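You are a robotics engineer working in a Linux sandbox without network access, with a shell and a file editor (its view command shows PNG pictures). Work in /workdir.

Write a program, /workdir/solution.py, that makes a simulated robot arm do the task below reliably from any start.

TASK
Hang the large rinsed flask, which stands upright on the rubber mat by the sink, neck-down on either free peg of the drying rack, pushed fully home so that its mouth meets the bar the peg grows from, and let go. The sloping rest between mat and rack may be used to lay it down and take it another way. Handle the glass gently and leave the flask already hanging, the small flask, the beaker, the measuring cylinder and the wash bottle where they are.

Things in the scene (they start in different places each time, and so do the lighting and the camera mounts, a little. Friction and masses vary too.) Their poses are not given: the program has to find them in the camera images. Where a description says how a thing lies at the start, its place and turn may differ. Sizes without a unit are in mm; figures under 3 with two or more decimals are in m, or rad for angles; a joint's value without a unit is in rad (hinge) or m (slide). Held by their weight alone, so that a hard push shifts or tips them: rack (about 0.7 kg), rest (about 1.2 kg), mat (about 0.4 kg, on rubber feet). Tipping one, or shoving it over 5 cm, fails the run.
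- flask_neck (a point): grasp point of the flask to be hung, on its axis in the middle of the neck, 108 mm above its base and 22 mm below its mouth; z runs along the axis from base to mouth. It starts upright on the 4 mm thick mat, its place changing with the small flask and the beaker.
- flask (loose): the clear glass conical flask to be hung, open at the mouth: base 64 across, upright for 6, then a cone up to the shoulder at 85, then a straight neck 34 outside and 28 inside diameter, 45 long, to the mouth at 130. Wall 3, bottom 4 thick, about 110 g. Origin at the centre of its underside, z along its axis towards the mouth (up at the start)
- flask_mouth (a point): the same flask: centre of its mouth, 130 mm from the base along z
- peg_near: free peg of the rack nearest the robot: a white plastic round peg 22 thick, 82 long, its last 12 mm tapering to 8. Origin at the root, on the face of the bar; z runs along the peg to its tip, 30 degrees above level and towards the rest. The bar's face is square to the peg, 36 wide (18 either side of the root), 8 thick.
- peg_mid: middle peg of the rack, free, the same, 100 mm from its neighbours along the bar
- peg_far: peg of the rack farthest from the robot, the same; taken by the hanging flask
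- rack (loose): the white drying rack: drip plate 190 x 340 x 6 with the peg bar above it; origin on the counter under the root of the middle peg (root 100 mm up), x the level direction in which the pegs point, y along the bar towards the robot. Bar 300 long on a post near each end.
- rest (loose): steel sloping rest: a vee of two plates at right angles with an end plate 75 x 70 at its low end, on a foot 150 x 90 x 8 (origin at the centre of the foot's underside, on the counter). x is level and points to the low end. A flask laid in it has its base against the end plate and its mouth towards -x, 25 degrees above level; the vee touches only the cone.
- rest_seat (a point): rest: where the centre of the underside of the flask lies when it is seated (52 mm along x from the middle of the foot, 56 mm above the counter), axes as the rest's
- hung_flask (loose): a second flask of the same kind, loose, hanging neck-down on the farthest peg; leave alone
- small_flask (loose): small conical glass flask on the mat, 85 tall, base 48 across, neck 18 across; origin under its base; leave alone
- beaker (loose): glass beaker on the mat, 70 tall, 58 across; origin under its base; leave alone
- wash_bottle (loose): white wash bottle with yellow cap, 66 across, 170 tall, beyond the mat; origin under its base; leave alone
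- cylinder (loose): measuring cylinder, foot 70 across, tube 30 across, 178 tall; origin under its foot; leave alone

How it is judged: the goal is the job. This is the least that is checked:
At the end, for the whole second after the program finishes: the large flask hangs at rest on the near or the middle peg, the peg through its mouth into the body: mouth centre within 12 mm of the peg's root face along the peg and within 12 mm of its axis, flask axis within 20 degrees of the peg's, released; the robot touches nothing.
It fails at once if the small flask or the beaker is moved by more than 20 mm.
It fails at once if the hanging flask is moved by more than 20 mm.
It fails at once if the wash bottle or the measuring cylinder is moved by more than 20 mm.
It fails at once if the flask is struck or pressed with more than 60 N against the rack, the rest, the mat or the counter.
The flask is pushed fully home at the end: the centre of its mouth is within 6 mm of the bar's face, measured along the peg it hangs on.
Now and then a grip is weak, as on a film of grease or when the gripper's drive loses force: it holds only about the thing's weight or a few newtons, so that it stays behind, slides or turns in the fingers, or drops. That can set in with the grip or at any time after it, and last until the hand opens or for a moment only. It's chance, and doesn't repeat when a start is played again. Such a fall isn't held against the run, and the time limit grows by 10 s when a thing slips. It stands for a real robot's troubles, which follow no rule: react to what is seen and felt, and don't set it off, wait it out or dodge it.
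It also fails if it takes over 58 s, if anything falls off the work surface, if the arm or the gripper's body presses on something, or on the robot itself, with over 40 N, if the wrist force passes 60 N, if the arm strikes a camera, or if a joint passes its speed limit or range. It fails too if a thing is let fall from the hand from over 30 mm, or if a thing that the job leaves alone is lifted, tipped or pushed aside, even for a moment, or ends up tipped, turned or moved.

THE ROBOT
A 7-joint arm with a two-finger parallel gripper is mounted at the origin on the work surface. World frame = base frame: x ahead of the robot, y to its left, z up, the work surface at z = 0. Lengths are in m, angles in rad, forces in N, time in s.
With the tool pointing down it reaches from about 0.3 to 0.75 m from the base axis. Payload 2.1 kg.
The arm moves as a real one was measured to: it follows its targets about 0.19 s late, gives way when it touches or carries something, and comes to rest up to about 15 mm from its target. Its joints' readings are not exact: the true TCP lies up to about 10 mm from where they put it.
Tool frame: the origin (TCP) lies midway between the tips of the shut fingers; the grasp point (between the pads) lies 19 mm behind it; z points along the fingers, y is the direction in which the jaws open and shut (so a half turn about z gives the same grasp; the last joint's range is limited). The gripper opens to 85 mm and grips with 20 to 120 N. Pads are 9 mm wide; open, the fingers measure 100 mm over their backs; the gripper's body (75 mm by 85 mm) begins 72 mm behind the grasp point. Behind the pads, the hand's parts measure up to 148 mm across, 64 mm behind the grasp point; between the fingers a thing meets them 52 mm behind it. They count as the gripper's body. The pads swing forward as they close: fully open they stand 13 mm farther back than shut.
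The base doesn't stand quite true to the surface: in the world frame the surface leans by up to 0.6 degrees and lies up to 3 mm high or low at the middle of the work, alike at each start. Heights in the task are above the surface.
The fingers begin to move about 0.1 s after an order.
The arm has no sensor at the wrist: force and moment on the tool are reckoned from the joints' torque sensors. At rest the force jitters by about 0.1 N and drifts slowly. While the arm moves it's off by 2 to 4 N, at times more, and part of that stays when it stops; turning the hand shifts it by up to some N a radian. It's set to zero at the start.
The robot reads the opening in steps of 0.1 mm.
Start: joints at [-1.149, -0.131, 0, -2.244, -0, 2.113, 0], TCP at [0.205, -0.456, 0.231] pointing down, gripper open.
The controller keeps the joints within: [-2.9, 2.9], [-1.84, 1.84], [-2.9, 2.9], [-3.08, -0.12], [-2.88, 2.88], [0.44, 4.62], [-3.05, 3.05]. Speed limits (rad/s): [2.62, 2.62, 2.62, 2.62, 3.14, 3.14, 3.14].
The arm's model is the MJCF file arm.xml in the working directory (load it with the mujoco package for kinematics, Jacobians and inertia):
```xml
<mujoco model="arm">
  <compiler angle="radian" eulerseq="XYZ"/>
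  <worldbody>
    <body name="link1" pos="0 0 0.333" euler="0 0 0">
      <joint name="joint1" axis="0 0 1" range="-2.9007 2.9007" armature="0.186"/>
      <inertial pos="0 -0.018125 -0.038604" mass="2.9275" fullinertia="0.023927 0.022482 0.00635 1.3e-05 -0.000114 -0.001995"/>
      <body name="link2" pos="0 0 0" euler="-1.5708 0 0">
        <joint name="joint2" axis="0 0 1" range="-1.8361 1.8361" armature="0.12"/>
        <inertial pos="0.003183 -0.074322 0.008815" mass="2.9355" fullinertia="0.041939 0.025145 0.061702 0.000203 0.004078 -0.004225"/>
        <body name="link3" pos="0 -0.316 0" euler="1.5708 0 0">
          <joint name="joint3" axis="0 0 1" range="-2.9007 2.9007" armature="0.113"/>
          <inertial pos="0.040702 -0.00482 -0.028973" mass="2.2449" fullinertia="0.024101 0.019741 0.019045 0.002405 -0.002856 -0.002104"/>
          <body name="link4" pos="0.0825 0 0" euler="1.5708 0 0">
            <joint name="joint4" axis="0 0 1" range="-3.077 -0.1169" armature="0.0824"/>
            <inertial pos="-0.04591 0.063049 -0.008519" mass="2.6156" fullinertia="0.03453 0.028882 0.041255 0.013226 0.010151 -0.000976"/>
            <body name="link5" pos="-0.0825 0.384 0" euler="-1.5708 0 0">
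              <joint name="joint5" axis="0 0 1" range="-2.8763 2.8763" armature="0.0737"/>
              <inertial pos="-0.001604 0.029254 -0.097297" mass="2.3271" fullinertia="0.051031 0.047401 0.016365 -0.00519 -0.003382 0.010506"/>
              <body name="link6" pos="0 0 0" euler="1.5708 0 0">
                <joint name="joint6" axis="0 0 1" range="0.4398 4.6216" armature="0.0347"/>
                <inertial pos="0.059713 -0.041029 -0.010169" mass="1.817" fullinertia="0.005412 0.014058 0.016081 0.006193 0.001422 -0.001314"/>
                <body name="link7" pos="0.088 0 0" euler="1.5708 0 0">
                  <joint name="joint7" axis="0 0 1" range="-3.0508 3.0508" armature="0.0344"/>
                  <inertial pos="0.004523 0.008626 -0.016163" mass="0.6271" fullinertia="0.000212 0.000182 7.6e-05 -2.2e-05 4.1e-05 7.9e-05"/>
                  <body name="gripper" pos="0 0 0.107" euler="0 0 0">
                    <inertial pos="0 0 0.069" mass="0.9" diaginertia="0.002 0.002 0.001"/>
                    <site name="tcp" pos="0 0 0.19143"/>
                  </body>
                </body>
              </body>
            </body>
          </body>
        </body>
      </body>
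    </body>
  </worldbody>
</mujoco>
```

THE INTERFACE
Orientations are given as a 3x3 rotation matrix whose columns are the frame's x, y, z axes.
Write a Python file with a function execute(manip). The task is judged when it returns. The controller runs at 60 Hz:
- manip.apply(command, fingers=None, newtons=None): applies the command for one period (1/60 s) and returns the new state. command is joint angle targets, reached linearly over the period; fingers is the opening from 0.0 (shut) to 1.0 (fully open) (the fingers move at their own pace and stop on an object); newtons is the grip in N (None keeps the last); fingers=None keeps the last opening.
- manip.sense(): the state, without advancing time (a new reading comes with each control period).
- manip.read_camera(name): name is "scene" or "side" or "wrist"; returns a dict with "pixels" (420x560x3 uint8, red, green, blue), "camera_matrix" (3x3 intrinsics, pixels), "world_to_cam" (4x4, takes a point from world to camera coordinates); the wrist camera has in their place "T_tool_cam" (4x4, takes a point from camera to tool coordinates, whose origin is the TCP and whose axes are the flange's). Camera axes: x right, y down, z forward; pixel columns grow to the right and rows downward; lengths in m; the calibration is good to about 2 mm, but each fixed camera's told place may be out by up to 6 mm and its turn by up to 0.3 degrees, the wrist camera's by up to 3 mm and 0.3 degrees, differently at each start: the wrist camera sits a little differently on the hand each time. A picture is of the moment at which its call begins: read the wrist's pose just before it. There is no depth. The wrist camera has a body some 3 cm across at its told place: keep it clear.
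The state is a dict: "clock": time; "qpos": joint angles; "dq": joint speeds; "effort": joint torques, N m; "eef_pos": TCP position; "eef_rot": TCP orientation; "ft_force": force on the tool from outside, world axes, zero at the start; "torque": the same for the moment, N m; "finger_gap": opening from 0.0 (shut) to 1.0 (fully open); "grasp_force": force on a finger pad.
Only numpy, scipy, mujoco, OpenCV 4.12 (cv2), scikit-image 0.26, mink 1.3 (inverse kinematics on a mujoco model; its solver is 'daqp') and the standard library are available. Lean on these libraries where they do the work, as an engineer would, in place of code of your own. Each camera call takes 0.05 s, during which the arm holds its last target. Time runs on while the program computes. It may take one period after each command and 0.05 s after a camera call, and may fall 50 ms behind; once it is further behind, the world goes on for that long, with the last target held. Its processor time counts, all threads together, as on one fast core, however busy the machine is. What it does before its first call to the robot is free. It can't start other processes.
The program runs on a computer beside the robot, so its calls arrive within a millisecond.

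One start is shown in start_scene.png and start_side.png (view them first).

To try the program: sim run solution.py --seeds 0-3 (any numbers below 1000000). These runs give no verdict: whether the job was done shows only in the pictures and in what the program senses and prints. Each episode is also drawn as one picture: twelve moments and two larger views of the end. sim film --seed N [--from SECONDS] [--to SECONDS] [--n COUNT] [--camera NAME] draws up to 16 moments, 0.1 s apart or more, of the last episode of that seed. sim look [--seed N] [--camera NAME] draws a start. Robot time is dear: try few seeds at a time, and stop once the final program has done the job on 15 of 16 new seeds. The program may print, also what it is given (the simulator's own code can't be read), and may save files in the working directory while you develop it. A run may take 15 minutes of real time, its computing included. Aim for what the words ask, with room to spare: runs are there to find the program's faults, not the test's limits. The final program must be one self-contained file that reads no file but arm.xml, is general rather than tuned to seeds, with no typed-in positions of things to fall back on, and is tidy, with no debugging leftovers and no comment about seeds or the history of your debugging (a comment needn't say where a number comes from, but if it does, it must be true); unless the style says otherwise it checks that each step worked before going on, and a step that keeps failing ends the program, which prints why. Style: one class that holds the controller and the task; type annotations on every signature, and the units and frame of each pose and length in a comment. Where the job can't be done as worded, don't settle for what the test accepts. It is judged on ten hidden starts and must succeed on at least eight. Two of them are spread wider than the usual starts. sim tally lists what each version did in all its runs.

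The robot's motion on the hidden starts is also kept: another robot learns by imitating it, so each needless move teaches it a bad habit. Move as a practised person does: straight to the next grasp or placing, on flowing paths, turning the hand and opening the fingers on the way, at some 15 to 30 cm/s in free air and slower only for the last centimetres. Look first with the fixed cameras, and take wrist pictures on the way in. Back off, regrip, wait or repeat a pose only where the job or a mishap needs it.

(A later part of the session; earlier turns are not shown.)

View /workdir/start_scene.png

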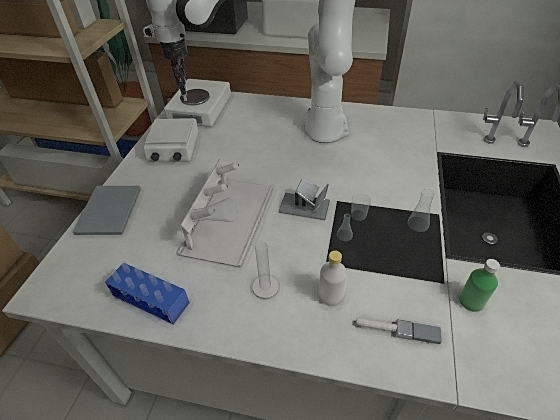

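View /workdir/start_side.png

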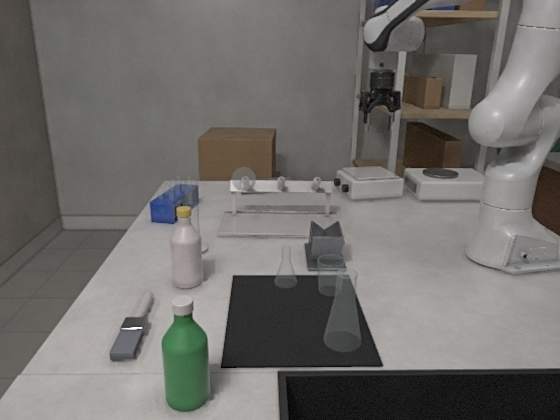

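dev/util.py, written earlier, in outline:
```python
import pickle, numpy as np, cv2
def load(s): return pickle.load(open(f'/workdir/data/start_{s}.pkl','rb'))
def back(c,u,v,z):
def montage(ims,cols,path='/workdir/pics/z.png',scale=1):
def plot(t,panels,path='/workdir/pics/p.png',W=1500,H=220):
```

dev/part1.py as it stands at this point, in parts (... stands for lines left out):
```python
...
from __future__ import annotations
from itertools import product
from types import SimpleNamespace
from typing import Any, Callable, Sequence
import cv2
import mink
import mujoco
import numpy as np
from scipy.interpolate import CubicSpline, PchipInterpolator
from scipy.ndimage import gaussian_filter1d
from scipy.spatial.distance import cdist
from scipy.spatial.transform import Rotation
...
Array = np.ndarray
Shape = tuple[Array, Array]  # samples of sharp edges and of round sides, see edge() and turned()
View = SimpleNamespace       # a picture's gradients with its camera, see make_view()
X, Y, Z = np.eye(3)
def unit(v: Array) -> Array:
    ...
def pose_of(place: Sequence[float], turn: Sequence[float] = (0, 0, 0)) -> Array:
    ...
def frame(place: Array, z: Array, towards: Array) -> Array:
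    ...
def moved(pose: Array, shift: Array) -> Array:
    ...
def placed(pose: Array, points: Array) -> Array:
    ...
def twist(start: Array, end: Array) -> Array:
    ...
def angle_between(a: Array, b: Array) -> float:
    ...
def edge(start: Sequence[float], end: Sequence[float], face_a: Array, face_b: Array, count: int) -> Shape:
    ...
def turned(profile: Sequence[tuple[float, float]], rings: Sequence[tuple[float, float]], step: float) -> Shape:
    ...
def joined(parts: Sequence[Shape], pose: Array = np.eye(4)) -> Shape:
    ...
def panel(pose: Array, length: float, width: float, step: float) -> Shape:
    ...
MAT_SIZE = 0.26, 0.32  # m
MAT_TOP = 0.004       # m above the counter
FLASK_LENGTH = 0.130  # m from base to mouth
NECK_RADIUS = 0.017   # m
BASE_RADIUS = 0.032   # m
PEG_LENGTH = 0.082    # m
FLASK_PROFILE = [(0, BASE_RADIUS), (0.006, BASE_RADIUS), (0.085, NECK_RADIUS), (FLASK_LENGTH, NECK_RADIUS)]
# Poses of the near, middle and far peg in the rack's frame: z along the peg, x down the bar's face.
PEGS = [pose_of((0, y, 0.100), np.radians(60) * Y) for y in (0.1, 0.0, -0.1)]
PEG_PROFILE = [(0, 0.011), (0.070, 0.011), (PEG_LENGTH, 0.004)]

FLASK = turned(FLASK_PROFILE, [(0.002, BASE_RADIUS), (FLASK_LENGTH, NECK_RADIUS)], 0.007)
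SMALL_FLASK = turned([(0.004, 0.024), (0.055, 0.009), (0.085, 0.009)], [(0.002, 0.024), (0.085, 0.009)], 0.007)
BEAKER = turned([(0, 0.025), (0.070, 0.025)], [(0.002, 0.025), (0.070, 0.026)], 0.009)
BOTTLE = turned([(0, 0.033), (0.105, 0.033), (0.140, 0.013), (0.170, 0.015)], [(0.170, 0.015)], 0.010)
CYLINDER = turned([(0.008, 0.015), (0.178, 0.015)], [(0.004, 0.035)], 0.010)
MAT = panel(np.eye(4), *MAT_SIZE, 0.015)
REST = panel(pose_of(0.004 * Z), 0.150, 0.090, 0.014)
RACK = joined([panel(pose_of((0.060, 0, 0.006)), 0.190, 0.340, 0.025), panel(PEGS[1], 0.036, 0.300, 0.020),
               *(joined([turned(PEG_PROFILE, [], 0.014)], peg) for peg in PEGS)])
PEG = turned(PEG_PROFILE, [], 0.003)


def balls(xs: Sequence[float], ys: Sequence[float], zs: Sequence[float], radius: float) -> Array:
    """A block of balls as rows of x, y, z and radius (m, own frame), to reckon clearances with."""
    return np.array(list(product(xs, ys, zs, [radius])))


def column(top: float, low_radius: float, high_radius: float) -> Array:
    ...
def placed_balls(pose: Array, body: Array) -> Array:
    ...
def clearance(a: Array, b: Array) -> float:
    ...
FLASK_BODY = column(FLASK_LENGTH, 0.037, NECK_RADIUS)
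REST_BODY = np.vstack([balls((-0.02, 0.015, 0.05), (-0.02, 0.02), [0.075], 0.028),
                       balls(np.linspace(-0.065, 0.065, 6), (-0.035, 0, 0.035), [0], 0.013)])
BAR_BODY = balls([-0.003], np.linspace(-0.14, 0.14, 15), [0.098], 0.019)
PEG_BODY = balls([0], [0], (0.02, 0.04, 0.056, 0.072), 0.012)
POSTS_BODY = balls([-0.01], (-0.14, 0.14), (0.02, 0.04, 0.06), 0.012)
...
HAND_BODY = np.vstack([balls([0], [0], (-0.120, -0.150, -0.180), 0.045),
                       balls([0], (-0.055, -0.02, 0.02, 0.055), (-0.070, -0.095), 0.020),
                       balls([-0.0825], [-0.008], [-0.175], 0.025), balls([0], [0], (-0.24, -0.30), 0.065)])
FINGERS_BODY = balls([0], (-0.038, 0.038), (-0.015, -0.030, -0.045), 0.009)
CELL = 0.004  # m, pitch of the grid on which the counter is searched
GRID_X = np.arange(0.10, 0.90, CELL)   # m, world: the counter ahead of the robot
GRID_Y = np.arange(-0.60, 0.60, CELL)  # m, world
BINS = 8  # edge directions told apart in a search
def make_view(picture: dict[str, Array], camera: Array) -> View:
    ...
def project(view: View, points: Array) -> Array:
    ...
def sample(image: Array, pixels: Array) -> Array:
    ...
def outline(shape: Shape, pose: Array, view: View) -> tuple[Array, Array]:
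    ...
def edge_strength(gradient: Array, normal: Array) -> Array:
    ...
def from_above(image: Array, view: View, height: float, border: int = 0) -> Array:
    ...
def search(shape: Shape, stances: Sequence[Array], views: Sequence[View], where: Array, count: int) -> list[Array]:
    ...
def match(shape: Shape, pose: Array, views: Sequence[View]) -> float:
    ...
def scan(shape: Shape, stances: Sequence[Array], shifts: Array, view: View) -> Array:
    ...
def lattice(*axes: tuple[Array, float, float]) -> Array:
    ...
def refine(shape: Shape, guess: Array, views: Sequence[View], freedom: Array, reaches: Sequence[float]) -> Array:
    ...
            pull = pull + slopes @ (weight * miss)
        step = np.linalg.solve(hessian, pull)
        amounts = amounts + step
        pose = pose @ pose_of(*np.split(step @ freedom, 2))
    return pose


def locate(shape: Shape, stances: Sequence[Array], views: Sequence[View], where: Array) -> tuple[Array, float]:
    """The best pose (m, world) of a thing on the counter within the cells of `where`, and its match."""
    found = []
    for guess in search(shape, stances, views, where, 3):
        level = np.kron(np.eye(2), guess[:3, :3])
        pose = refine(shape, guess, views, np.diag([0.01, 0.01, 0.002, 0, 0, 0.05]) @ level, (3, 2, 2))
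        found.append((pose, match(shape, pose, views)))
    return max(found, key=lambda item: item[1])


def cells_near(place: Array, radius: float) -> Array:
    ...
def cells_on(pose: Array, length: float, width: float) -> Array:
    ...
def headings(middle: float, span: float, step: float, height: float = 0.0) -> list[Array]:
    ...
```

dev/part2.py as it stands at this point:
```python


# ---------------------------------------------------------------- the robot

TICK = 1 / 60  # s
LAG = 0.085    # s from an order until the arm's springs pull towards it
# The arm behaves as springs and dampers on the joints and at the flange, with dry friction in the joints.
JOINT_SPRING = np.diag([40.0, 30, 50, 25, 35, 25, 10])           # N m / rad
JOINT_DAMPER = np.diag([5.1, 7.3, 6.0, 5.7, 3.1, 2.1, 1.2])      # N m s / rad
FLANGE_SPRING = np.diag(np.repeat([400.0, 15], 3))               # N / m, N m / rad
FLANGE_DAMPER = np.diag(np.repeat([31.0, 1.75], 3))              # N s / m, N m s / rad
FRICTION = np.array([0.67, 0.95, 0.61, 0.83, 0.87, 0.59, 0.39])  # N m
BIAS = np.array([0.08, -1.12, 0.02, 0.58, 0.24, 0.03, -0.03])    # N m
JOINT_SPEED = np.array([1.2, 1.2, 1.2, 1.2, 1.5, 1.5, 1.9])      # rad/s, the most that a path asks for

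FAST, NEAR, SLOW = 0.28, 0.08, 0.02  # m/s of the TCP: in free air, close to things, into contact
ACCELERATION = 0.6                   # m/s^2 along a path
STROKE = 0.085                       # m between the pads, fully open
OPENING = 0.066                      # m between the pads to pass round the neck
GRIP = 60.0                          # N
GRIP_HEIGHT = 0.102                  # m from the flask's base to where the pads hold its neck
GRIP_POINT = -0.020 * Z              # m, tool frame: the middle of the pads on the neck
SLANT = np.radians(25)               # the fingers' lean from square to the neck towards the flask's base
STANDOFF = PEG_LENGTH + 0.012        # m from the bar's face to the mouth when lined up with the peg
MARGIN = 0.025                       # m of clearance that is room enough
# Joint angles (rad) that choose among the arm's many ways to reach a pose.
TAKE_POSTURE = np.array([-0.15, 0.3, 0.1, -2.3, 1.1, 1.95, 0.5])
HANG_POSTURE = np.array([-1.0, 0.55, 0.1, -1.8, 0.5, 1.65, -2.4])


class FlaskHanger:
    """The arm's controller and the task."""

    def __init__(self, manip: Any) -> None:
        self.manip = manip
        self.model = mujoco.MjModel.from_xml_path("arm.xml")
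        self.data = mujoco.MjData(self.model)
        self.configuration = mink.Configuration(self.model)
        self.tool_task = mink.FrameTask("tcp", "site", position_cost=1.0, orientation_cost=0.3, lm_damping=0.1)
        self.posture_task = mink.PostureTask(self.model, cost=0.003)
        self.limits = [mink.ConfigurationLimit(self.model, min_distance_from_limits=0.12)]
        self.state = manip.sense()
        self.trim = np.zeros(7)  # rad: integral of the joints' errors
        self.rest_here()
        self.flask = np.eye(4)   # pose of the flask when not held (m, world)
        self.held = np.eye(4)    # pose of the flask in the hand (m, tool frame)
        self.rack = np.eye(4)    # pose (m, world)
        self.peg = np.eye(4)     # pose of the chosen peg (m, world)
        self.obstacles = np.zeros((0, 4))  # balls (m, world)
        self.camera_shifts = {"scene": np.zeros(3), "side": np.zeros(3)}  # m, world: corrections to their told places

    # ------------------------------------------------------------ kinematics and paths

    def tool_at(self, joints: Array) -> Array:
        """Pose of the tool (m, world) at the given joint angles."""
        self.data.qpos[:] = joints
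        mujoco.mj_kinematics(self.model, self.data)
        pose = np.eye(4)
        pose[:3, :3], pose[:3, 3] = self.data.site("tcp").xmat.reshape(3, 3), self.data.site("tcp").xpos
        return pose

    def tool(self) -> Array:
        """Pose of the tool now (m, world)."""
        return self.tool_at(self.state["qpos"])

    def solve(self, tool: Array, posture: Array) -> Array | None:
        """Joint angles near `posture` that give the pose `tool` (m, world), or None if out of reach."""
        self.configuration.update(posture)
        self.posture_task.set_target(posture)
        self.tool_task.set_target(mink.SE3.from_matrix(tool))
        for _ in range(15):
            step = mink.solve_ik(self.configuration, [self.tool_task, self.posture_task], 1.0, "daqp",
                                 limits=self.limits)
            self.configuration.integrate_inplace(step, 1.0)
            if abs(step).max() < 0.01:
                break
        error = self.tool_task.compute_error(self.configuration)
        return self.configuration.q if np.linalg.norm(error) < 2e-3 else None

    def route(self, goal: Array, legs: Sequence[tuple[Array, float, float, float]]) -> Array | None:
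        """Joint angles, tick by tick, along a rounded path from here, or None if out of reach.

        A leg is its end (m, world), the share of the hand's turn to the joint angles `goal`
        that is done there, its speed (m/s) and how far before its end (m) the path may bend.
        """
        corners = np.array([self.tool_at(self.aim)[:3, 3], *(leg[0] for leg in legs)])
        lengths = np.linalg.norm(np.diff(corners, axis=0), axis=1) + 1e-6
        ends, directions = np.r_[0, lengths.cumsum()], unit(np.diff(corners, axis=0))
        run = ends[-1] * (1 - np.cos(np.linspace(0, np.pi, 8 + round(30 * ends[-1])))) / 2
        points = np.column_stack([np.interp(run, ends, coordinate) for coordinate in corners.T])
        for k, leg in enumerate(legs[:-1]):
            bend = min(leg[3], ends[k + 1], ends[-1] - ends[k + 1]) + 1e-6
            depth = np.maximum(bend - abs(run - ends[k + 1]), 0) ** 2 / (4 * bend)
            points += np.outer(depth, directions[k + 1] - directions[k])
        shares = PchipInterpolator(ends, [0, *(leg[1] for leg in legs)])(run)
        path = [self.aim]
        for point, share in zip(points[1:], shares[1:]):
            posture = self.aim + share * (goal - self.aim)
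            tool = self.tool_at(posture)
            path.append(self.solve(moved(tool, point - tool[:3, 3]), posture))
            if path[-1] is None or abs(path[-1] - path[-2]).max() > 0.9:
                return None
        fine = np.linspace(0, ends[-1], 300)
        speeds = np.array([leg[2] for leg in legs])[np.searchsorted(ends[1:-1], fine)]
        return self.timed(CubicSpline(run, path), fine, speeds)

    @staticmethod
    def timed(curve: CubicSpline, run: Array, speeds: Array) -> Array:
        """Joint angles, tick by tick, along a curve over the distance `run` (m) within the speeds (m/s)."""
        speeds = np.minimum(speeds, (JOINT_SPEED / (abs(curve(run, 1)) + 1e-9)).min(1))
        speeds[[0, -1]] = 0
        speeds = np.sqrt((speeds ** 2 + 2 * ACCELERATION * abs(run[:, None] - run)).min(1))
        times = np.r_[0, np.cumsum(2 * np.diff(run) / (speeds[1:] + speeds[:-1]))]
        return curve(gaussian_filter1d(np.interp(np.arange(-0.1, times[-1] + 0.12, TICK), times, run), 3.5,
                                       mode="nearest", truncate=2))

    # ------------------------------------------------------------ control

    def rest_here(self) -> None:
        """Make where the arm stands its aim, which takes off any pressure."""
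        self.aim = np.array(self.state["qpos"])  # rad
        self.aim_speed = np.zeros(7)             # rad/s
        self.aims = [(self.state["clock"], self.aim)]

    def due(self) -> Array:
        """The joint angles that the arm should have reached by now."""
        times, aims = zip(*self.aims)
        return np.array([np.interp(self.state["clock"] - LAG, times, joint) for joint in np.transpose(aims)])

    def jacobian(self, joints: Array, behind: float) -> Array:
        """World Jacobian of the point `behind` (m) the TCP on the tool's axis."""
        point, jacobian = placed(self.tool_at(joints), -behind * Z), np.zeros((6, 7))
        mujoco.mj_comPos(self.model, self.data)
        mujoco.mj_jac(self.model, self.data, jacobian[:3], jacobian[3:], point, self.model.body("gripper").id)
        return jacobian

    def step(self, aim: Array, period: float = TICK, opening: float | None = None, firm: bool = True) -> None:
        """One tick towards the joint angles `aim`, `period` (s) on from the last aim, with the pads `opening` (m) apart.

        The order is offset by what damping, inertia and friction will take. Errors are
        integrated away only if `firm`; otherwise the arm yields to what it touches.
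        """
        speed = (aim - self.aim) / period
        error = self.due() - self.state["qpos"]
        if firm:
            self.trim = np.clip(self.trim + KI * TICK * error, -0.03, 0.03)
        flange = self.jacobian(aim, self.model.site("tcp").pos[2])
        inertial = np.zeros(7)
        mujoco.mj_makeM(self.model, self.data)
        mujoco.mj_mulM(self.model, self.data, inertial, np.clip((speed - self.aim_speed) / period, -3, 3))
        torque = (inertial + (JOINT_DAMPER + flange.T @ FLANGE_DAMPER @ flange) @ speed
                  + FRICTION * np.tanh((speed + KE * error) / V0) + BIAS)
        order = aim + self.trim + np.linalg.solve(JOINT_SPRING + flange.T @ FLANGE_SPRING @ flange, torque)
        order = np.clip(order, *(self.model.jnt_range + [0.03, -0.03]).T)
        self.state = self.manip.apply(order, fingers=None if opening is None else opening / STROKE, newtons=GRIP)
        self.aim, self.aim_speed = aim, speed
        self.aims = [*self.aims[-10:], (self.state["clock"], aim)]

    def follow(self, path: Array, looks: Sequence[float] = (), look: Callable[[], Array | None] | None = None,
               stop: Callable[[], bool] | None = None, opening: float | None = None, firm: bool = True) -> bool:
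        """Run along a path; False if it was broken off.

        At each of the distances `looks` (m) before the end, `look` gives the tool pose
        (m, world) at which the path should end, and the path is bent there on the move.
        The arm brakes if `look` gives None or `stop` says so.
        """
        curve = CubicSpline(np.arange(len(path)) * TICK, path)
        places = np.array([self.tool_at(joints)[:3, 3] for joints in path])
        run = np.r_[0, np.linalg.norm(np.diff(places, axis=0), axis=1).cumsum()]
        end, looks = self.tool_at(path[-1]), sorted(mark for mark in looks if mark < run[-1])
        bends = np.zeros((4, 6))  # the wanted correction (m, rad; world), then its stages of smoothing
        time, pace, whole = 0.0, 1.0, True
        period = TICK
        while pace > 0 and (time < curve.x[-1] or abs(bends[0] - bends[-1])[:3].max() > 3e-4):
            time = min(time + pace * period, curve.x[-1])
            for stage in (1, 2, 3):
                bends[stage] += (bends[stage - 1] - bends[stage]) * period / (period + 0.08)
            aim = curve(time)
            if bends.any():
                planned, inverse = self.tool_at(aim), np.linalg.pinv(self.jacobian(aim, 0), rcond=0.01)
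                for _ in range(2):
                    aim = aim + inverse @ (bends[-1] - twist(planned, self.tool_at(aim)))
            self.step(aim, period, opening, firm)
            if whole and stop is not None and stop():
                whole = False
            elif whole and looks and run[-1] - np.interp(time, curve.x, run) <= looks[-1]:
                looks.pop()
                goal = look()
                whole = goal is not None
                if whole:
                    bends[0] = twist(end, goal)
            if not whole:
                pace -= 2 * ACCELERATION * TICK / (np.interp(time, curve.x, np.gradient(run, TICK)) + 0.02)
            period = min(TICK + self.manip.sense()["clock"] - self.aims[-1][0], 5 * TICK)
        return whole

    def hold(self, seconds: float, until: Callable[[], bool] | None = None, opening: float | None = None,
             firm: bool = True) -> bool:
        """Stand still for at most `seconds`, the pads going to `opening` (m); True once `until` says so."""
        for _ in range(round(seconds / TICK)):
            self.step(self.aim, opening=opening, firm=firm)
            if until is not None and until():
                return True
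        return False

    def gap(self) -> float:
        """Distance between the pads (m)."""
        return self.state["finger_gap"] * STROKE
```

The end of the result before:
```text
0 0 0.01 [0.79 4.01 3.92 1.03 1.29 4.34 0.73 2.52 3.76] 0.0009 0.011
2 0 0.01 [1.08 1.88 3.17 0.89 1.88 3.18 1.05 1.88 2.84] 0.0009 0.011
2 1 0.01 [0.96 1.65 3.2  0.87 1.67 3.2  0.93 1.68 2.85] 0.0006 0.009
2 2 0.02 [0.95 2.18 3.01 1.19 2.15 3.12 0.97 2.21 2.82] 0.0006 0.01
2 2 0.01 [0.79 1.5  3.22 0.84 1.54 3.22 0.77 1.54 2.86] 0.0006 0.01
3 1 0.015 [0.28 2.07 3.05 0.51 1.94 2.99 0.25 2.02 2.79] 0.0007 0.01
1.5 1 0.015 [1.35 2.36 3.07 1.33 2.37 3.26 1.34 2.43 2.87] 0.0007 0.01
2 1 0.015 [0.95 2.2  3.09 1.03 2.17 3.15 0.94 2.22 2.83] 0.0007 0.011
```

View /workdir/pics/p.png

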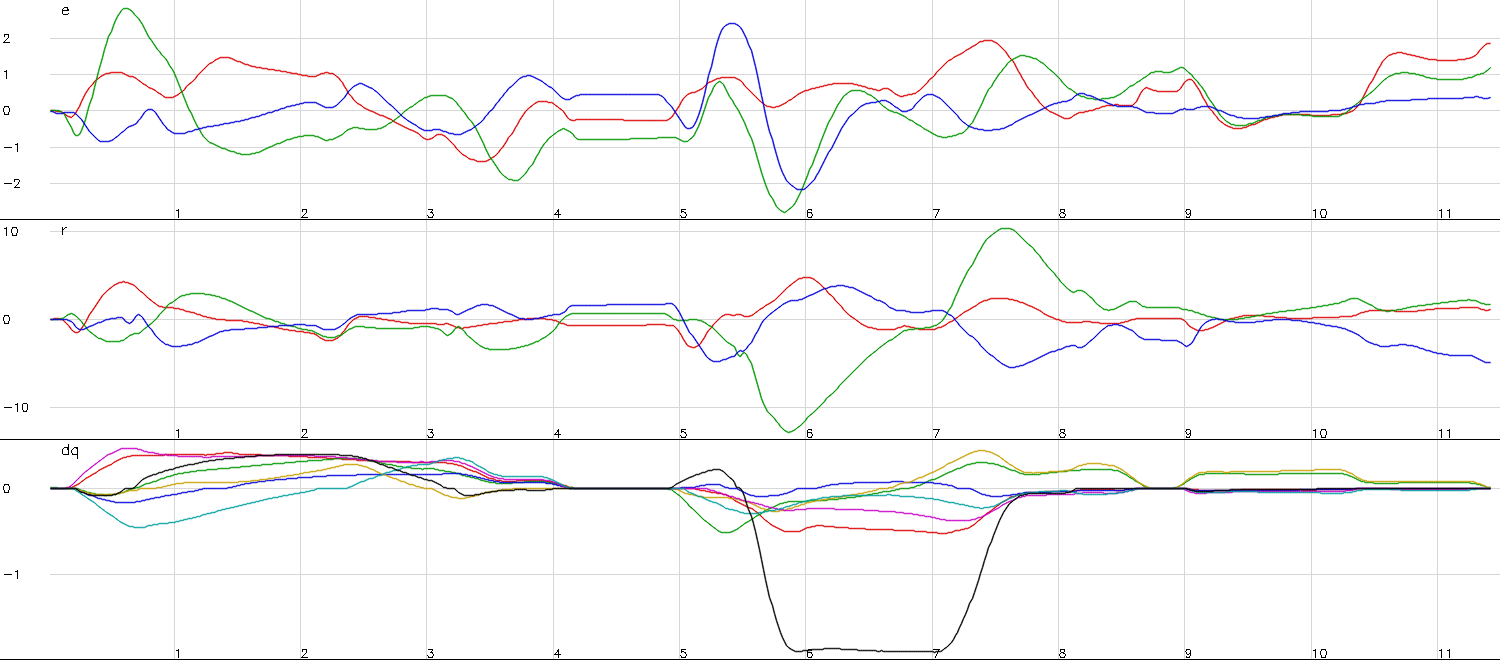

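```bash
cd /workdir/dev; sed -i 's/KI \* TICK/3.0 * TICK/; s/KE \* error) \/ V0/2.0 * error) \/ 0.006/' part2.py
cat > part3.py <<'E'

    # ------------------------------------------------------------ looking

    def fixed_views(self) -> list[View]:
        """What the scene and side cameras see now."""
        views = []
        for name, shift in self.camera_shifts.items():
            picture = self.manip.read_camera(name)
            views.append(make_view(picture, moved(np.linalg.inv(picture["world_to_cam"]), shift)))
        return views

    def wrist_view(self) -> View:
        """What the wrist camera sees now; the state is brought up to the same moment."""
        self.state = self.manip.sense()
        picture = self.manip.read_camera("wrist")
        return make_view(picture, self.tool() @ picture["T_tool_cam"])

    def find_mat(self, views: Sequence[View]) -> Array:
        """The mat's pose (m, world). The fixed cameras are shifted to agree on it."""
        level = from_above(views[0].grey, views[0], MAT_TOP)
        dark = np.float32(level < 0.6 * np.median(level[WORKSPACE]))
        middles = WORKSPACE & (cv2.blur(dark, (int(MAT_SIZE[1] / CELL), int(MAT_SIZE[0] / CELL))) > 0.6)
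        if not middles.any():
            raise RuntimeError("the mat is not to be seen")
        guess = search(MAT, headings(0, 0.3, 0.05, MAT_TOP), views[:1], middles, 1)[0]
        seen = [refine(MAT, guess, [view], np.diag([0.01, 0.01, 0.006, 0, 0, 0.03]), (12, 8, 4, 2)) for view in views]
        place = np.r_[np.mean(seen, axis=0)[:2, 3], MAT_TOP]
        for name, view, pose in zip(self.camera_shifts, views, seen):
            shift = self.camera_shifts[name] = place - pose[:3, 3]
            view.eye, view.projection = view.eye + shift, view.projection @ pose_of(-shift)
        return moved(seen[0], self.camera_shifts["scene"])

    def survey(self) -> None:
        """Find the flask, the rack and all that must be avoided with the fixed cameras."""
        views = self.first_views = self.fixed_views()
        mat = self.mat = self.find_mat(views)
        free, poses = cells_on(mat, *MAT_SIZE), []
        for shape in (FLASK, BEAKER, SMALL_FLASK):
            poses.append(locate(shape, [pose_of(MAT_TOP * Z)], views, free))
            free &= ~cells_near(poses[-1][:3, 3], 0.05)
        self.flask, beaker, small_flask = poses
        free = WORKSPACE & ~cells_on(mat, *np.add(MAT_SIZE, 0.06))
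        self.rack = locate(RACK, headings(np.pi / 2, 0.7, 0.05), views, free)
        free &= ~cells_on(self.rack @ PLATE, *np.add(PLATE_SIZE, 0.06))
        between = (GRID_Y > self.rack[1, 3]) & (GRID_Y < mat[1, 3])
        rest = locate(REST, headings(np.pi / 2, 0.9, 0.1), views, free & between)
        free &= ~cells_near(rest[:3, 3], 0.08) & (GRID_X[:, None] > mat[0, 3]) & (GRID_Y > self.rack[1, 3])
        free &= GRID_Y < mat[1, 3] + MAT_SIZE[1] / 2
        bottle = locate(BOTTLE, [np.eye(4)], views, free)
        cylinder = locate(CYLINDER, [np.eye(4)], views[:1], free & ~cells_near(bottle[:3, 3], 0.06))
        for name, shape, pose in (("flask", FLASK, self.flask), ("rack", RACK, self.rack)):
            if match(shape, pose, views) < 0.35:
                raise RuntimeError(f"the {name} is not to be seen")
        self.obstacles = np.vstack([placed_balls(pose, body) for pose, body in (
            (beaker, column(0.080, 0.033, 0.035)), (small_flask, column(0.085, 0.027, 0.011)),
            (bottle, column(0.170, 0.045, 0.028)), (cylinder, column(0.178, 0.036, 0.020)), (rest, REST_BODY),
            (self.rack, BAR_BODY), (self.rack, POSTS_BODY), *((self.rack @ peg, PEG_BODY) for peg in PEGS),
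            (on_peg(self.rack @ PEGS[2], 0.0), FLASK_BODY))])

    def sight_flask(self, view: View, wide: bool) -> bool:
        """Correct the pose of the flask ahead of the hand from a wrist view; False if it is not there."""
        guess = self.flask
        if wide:
            sight = frame(view.eye, unit(placed(guess, FLASK_LENGTH / 2 * Z) - view.eye), X)[:3, :3].T
            guess = scan(FLASK, [guess], lattice(*zip(sight, (0.02, 0.02, 0.016), (0.002, 0.002, 0.008))), view)
        pose = refine(FLASK, guess, [view], np.diag([0.004] * 3 + [0.004, 0.004, 0]), (6, 4, 3, 2))
        seen = match(FLASK, pose, [view]) > 0.35
        if seen:
            self.flask = pose
        return seen

    def sight_held(self, view: View) -> bool:
        """Correct the pose of the flask in the hand from a wrist view; False if it is not there."""
        tool = self.tool()
        pose = refine(FLASK_CLOSE, tool @ self.held, [view], np.diag([0.001] * 3 + [0.003, 0.005, 0]), (6, 4, 3, 2))
        self.held = np.linalg.inv(tool) @ pose
        return match(FLASK_CLOSE, pose, [view]) > 0.1

    def sight_peg(self, view: View, wide: bool) -> bool:
        """Correct the pose of the peg from a wrist view; False if it is not there."""
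        guess = self.peg
        if wide:
            sight = frame(view.eye, unit(placed(guess, PEG_LENGTH * Z) - view.eye), X)[:3, :3].T
            guess = scan(PEG, [guess], lattice(*zip(sight, (0.021, 0.021, 0.018), (0.0015, 0.0015, 0.009))), view)
        pose = refine(PEG, guess, [view], np.diag([0.003] * 3 + [0.01, 0.003, 0]), (8, 5, 3, 2))
        seen = match(PEG, pose, [view]) > 0.3
        if seen:
            self.peg = pose
        return seen

    # ------------------------------------------------------------ planning

    def room(self, path: Array, body: Array) -> float:
        """The least clearance (m) of balls fixed to the tool (m, tool frame) along a path."""
        return min(clearance(placed_balls(self.tool_at(joints), body), self.obstacles) for joints in path[::-5])

    def plan_grasp(self) -> Array:
        """The path to the handiest grasp of the neck that has room; sets how the flask will be held."""
        options, hand = [], np.vstack([HAND_BODY, FINGERS_BODY])
        for slant, bearing in product(SLANT + np.radians([0, 7]), np.radians(np.arange(0, 360, 12))):
            held = grasp(slant)
            flask = self.flask @ pose_of(np.zeros(3), bearing * Z)
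            tool = flask @ np.linalg.inv(held)
            if angle_between(tool[:3, 2], self.tool_at(TAKE_POSTURE)[:3, 2]) > 1.1:
                continue
            joints = self.solve(tool, TAKE_POSTURE)
            if joints is not None:
                cramp = max(0, MARGIN - clearance(placed_balls(tool, hand), self.obstacles))
                cost = np.linalg.norm(joints - TAKE_POSTURE) + 4 * abs(slant - SLANT) + 80 * cramp
                options.append((cost, joints, flask, held))
        for _, joints, flask, held in sorted(options, key=lambda option: option[0])[:6]:
            tool = self.tool_at(joints)
            place, fingers = tool[:3, 3], tool[:3, 2]
            for rise in (0.03, 0.06, 0.10):
                path = self.route(joints, [(place - 0.15 * fingers + rise * Z, 0.95, FAST, 0.10),
                                           (place - 0.05 * fingers, 1, 0.18, 0.02), (place, 1, NEAR, 0)])
                if path is not None and self.room(path, hand) > min(MARGIN, self.room(path[-1:], hand)) - 0.008 > 0:
                    self.flask, self.held = flask, held
                    return path
        raise RuntimeError("there is no room to grasp the flask")

    def tool_on_peg(self, standoff: float) -> Array:
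        """The tool pose (m, world) that puts the flask's mouth on the peg's axis, `standoff` (m) from the bar."""
        return on_peg(self.peg, standoff) @ np.linalg.inv(self.held)

    def plan_carry(self) -> Array:
        """The lowest clear path that lifts the flask, rolls it over and lines it up; chooses the peg."""
        options = []
        for (rank, peg), roll in product(enumerate(PEGS[:2]), np.radians(np.arange(-30, 31, 10))):
            self.peg = self.rack @ peg @ pose_of(np.zeros(3), roll * Z)
            joints = self.solve(self.tool_on_peg(STANDOFF), HANG_POSTURE)
            if joints is not None and self.solve(self.tool_on_peg(0), joints) is not None:
                options.append((np.linalg.norm(joints - HANG_POSTURE) + abs(roll) + rank, joints, self.peg))
        if not options:
            raise RuntimeError("neither free peg can be reached")
        _, joints, self.peg = min(options, key=lambda option: option[0])
        here, there, out = self.tool()[:3, 3], self.tool_at(joints)[:3, 3], self.peg[:3, 2]
        body, paths = np.vstack([HAND_BODY, placed_balls(self.held, FLASK_BODY)]), []
        for lift in (0.08, 0.11, 0.14, 0.18, 0.23):
            path = self.route(joints, [(here + lift * Z, 0.02, FAST, 0.05),
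                                       (there + 0.06 * out, 1, FAST, 0.03), (there, 1, NEAR, 0)])
            if path is not None:
                paths.append((self.room(path[:-40], body), path))
                if paths[-1][0] > min(MARGIN, self.room(path[:1], body)) - 0.003:
                    break
        if not paths:
            raise RuntimeError("there is no way to carry the flask to the rack")
        return max(paths, key=lambda item: item[0])[1]

    def straight(self, tool: Array, speed: float, last: float = 0.0) -> Array:
        """A straight path to the pose `tool` (m, world) at `speed` (m/s), slow for the `last` stretch (m)."""
        joints, place = self.solve(tool, self.aim), tool[:3, 3]
        way = place - self.tool_at(self.aim)[:3, 3]
        share = min(last / np.linalg.norm(way), 0.9)
        legs = [(place - share * way, 1 - share, speed, 0), (place, 1, SLOW, 0)] if last else [(place, 1, speed, 0)]
        path = None if joints is None else self.route(joints, legs)
        if path is None:
            raise RuntimeError("a straight move leaves the arm's reach")
        return path

    # ------------------------------------------------------------ the task

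    def take(self) -> bool:
        """Go to the flask and grip its neck; False if the hand stays empty."""
        sightings = 0

        def look() -> Array:
            nonlocal sightings
            sightings += self.sight_flask(self.wrist_view(), wide=sightings < 2)
            return self.flask @ np.linalg.inv(self.held)

        self.follow(self.plan_grasp(), (0.13, 0.085, 0.045), look, opening=OPENING)
        self.hold(1.0, lambda: self.state["grasp_force"] > 0.7 * GRIP, opening=0.0)
        self.held = np.linalg.inv(self.tool()) @ self.flask
        return abs(self.gap() - 2 * NECK_RADIUS) < 0.005

    def carry(self) -> bool:
        """Bring the flask in line with the peg; False if it slips."""
        sightings = 0

        def look() -> Array | None:
            nonlocal sightings
            view = self.wrist_view()
            self.sight_held(view)
            if np.linalg.norm(twist(self.tool(), self.tool_on_peg(STANDOFF))[:3]) < 0.06:
                sightings += self.sight_peg(view, wide=sightings < 2)
            return self.tool_on_peg(STANDOFF)

        return self.follow(self.plan_carry(), (0.5, 0.4, 0.3, 0.2, 0.1, 0.032, 0.016, 0.003), look)

    def push_home(self) -> bool:
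        def look() -> Array | None:
            view = self.wrist_view()
            self.sight_held(view)
            self.sight_peg(view, wide=False)
            return self.tool_on_peg(-0.006)
        return self.follow(self.straight(look(), 0.06, 0.016), (0.085, 0.06, 0.04, 0.02), look, firm=False)

    def let_go(self) -> None:
        self.hold(0.15, firm=False)
        self.wrist_view()
        self.rest_here()
        self.hold(1.0, lambda: self.gap() > 0.05, opening=OPENING, firm=False)
        self.wrist_view()
        self.follow(self.straight(moved(self.tool(), -0.08 * self.peg[:3, 0]), FAST))
        self.wrist_view()
        self.fixed_views()

    def run(self) -> None:
        self.survey()
        if self.take() and self.carry() and self.push_home():
            self.let_go()


def execute(manip: Any) -> None:
    """Do the task, or print why it cannot be done."""
    try:
        FlaskHanger(manip).run()
    except RuntimeError as error:
        print(f"Stopped: {error}.")
E
python - <<'E'
s=open('part1.py').read()
s=s.replace("-> tuple[Array, float]:\n    \"\"\"The best pose (m, world) of a thing on the counter within the cells of `where`, and its match.","-> Array:\n    \"\"\"The best pose (m, world) of a thing on the counter within the cells of `where`.")
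s=s.replace('''        pose = refine(shape, guess, views, np.diag([0.01, 0.01, 0.002, 0, 0, 0.05]) @ level, (3, 2, 2))
        found.append((pose, match(shape, pose, views)))
    return max(found, key=lambda item: item[1])''','''        found.append(refine(shape, guess, views, np.diag([0.01, 0.01, 0.002, 0, 0, 0.05]) @ level, (3, 2, 2)))
    return max(found, key=lambda pose: match(shape, pose, views))''')
s=s.replace("panel(pose_of((0.060, 0, 0.006)), 0.190, 0.340, 0.025)","panel(PLATE, *PLATE_SIZE, 0.025)")
s=s.replace("PEG_PROFILE = ","PLATE = pose_of((0.060, 0, 0.006))  # m, rack's frame: middle of the drip plate's top\nPLATE_SIZE = 0.190, 0.340           # m\nPEG_PROFILE = ")
s=s.replace("SMALL_FLASK = ","FLASK_CLOSE = turned(FLASK_PROFILE[2:], [(FLASK_LENGTH, NECK_RADIUS), (FLASK_LENGTH, 0.014)], 0.003)\nSMALL_FLASK = ")
s=s.replace("BINS = 8","WORKSPACE = abs(np.hypot(GRID_X[:, None], GRID_Y) - 0.56) < 0.34  # cells 0.22 to 0.90 m from the base\nBINS = 8")
s=s.replace('''def balls(''','''def on_peg(peg: Array, standoff: float) -> Array:
    """Pose of a flask in line with the peg at `peg` (m, same frame), its mouth `standoff` (m) from the bar."""
    return peg @ frame((standoff + FLASK_LENGTH) * Z, -Z, X)


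def balls(''')
open('part1.py','w').write(s)
s=open('part2.py').read()
s=s.replace('''class FlaskHanger''','''def grasp(slant: float) -> Array:
    """Pose of the flask (m, tool frame) held at `slant` (rad), its mouth on the wrist camera's side."""
    axis = -np.cos(slant) * X - np.sin(slant) * Z
    return frame(GRIP_POINT - GRIP_HEIGHT * axis, axis, Z)


class FlaskHanger''')
open('part2.py','w').write(s)
E
cat > rec.py <<'E'

# ---- development recorder
import pickle as _pk, time as _tm, traceback as _tb, zlib as _z
def execute(manip):
    np.set_printoptions(precision=1,suppress=True,linewidth=200)
    R=dict(log=[],pics=[]);H=[]
    class M:
        def sense(s): return manip.sense()
        def apply(s,c,**k):
            st=manip.apply(c,**k);R['log'].append((c,st));return st
        def read_camera(s,n):
            st=manip.sense();p=manip.read_camera(n);h=H[0]
            R['pics'].append(dict(name=n,state=st,pic=p,before=dict(flask=h.flask,held=h.held,peg=h.peg),after={}));return p
    h=FlaskHanger(M());H.append(h);R['err']=[]
    st0=h.step
    def step(*a,**k): st0(*a,**k);R['err'].append(h.due())
    h.step=step
    def wrap(n):
        f=getattr(h,n)
        def g(*a,**k):
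            t0=_tm.thread_time();r=f(*a,**k);t1=_tm.thread_time();o=''
            R['pics'][-1]['after']=dict(flask=h.flask,held=h.held,peg=h.peg)
            if n in('sight_flask','survey','find_again'):o=(h.flask[:3,3]*1e3,h.flask[:3,2]*57.3,round(match(FLASK,h.flask,[a[0]]),2) if n=='sight_flask' else h.rack[:3,3]*1e3)
            if n=='sight_held':o=(placed(h.held,.13*Z)*1e3,np.degrees([np.arctan2(-h.held[2,2],-h.held[0,2]),h.held[1,2]]),round(match(FLASK_CLOSE,h.tool()@h.held,[a[0]]),2))
            if n=='sight_peg':o=(placed(h.peg,.082*Z)*1e3,np.degrees([np.arctan2(h.peg[1,2],h.peg[0,2]),np.arcsin(h.peg[2,2])]),round(match(PEG,h.peg,[a[0]]),2))
            if n=='plan_carry':o=(placed(h.peg,.082*Z)*1e3,np.degrees([np.arctan2(h.peg[1,2],h.peg[0,2])]))
            if n in('carry','push_home'):o=(placed(np.linalg.inv(h.peg)@h.tool()@h.held,.13*Z)*1e3,)
            if n=='take':o=(round(h.gap()*1e3,1),h.state['grasp_force'])
            L.append(' '.join(map(str,('%.2f'%h.state['clock'],'#%d'%(len(R['pics'])-1),n,r if np.ndim(r)==0 else '',*o,'%dms'%((t1-t0)*1e3)))));return r
        setattr(h,n,g)
    L=R['text']=[]
    for n in 'survey plan_grasp plan_carry sight_flask sight_held sight_peg take carry push_home let_go set_down find_again hangs withdraw'.split():
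        if hasattr(h,n):wrap(n)
    try: h.run()
    except Exception: print(_tb.format_exc())
    R['h']={k:v for k,v in h.__dict__.items() if isinstance(v,(np.ndarray,dict))}
    key='%08x'%_z.crc32(R['pics'][0]['pic']['world_to_cam'].tobytes())
    _pk.dump(R,open('/workdir/data/rec_%s.pkl'%key,'wb'));print('KEY',key)
E
cat > go.sh <<'E'
#!/bin/bash
cd /workdir; cat dev/part1.py dev/part2.py dev/part3.py > solution.py; cat solution.py dev/rec.py $2 > dev/run.py
sim run dev/run.py --seeds $1 > dev/out.txt; python - <<'P'
import re,os,pickle,shutil,time
for l in open('dev/out.txt'):
    m=re.match(r'seed (\d+):',l)
    if m:s=m[1]
    m=re.search(r'KEY (\w+)',l)
    if m:
        if os.path.exists(f'data/run_{s}.pkl'): os.rename(f'data/run_{s}.pkl',f'data/run_{s}_{int(time.time())%100000}.pkl')
        os.rename(f'data/rec_{m[1]}.pkl',f'data/run_{s}.pkl');open(f'data/run_{s}.txt','w').write('\n'.join(pickle.load(open(f'data/run_{s}.pkl','rb'))['text'])+'\n')
    elif 'printed:' not in l: print(l.replace('(forces smoothed over 0.04 s; joint_speed as a share of its limit)',''),end='')
P
E
cat > show.py <<'E'
import sys,os;sys.path.insert(0,'/workdir');os.chdir('/workdir')
from util import *
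import solution as S
R=pickle.load(open(f'data/run_{sys.argv[1]}.pkl','rb'))
def tool(s):T=np.eye(4);T[:3,:3]=s['eef_rot'];T[:3,3]=s['eef_pos'];return T
idx=eval(sys.argv[2]) if len(sys.argv)>2 else range(2,len(R['pics']));sc=float(sys.argv[3]) if len(sys.argv)>3 else .8;ims=[]
for i in idx:
    p=R['pics'][i];a=p['after'] or p['before'];T=tool(p['state'])
    v=S.make_view(p['pic'],T@p['pic']['T_tool_cam'] if p['name']=='wrist' else S.moved(np.linalg.inv(p['pic']['world_to_cam']),R['h']['camera_shifts'][p['name']]))
    it=[(S.FLASK_CLOSE,T@a['held']) if p['state']['finger_gap']<.5 else (S.FLASK,a['flask']),(S.PEG,a['peg'])]
    im=draw(S,p['pic'],v,it if p['name']=='wrist' else [],sc);cv2.putText(im,'%d %.1f'%(i,p['state']['clock']),(4,16),0,.55,(255,0,255),2);ims.append(im)
montage(ims,min(len(ims),int(1950/560/sc)))
class M: sense=lambda s:R['log'][0][1]
h=S.FlaskHanger(M());g=lambda k:np.array([s[k] for c,s in R['log']]);t=g('clock');P=R['h']['peg']
E=np.array([S.twist(h.tool_at(a),h.tool_at(q)) for a,q in zip(R['err'],g('qpos'))])*1e3
mouth=np.array([S.placed(np.linalg.inv(P)@h.tool_at(q)@R['h']['held'],.13*S.Z) for q in g('qpos')])*1e3
plot(t,dict(err_peg=E[:,:3]@P[:3,:3],mouth=mouth.clip(-8,12),F_peg=g('ft_force')@P[:3,:3],v=np.linalg.norm(np.gradient(g('eef_pos'),t,axis=0),axis=1),dq=g('dq'),grip=np.c_[g('finger_gap')*85,g('grasp_force')]),H=160)
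E
chmod +x go.sh; ./go.sh 0; cat ../data/run_0.txt; python show.py 0
```

```text
seed 0: ran (14.93 s, 0.4 s of it while the program computed)
  peaks : {'wrist_N': 2.47, 'joint_speed': 0.64}
seed 0 drawn, picture: /workdir/pics/film_17_0.png
1 run
0.00 #1 survey None [527.6 299.4   4.9] [ 0.   0.  57.3] [ 486.8 -389.2   -1.3] 448ms
0.00 #1 plan_grasp  38ms
3.63 #2 sight_flask True [532.4 290.8  10.6] [-0.1  0.  57.3] 0.92 19ms
3.88 #3 sight_flask True [533.1 291.9  10.6] [-0.2  0.  57.3] 0.93 11ms
4.18 #4 sight_flask True [533.9 293.   10.5] [-0.2  0.  57.3] 0.92 2ms
5.28 #4 take True 30.9 51.77928017120223 642ms
5.28 #4 plan_carry  [ 395.7 -307.1  139.7] [83.4] 30ms
6.33 #5 sight_held True [-24.4  -0.4 -34.6] [32.  0.] 0.42 2ms
6.77 #6 sight_held True [-24.7  -0.5 -34.5] [32.  0.] 0.46 2ms
7.25 #7 sight_held True [-24.5  -0.5 -34.5] [32.  0.] 0.35 2ms
7.65 #8 sight_held True [-24.6  -0.6 -34.6] [32.  0.] 0.28 2ms
8.02 #9 sight_held True [-24.5  -0.7 -34.4] [31.9 -0. ] 0.33 2ms
8.62 #10 sight_held True [-24.4  -0.8 -34.3] [31.9 -0. ] 0.3 2ms
8.62 #10 sight_peg True [ 393.3 -296.4  139.5] [82.9 30. ] 0.62 17ms
8.82 #11 sight_held True [-24.1  -1.  -34.2] [31.9 -0. ] 0.3 2ms
8.82 #11 sight_peg True [ 391.6 -308.9  143.5] [81.9 30. ] 0.84 12ms
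9.00 #12 sight_held True [-23.8  -1.5 -35. ] [32. -0.] 0.4 2ms
9.00 #12 sight_peg True [ 391.3 -310.1  143.8] [82. 30.] 0.81 2ms
9.48 #12 carry True [-0.1 -0.  94.3] 535ms
9.48 #13 sight_held True [-23.7  -1.8 -35.3] [32.1 -0. ] 0.36 2ms
9.48 #13 sight_peg True [ 391.3 -310.4  143.8] [81.9 30. ] 0.76 1ms
9.95 #14 sight_held True [-23.7  -1.8 -35.2] [32.1 -0. ] 0.33 2ms
9.95 #14 sight_peg True [ 391.4 -310.9  144.1] [81.7 30. ] 0.73 1ms
10.37 #15 sight_held True [-23.8  -1.8 -35.5] [32.1  0. ] 0.39 2ms
10.37 #15 sight_peg True [ 391.4 -311.   144.3] [81.6 30. ] 0.64 1ms
10.70 #16 sight_held True [-24.   -1.8 -35.7] [32.1  0. ] 0.39 2ms
10.70 #16 sight_peg True [ 391.6 -311.1  144.3] [81.4 30. ] 0.62 1ms
11.03 #17 sight_held True [-23.9  -1.7 -35.9] [32.1  0. ] 0.3 2ms
11.03 #17 sight_peg True [ 391.8 -311.1  144.3] [81.4 30. ] 0.6 1ms
12.03 #17 push_home True [-1.6 -0.7 -2.7] 313ms
13.48 #22 let_go None 133ms
```

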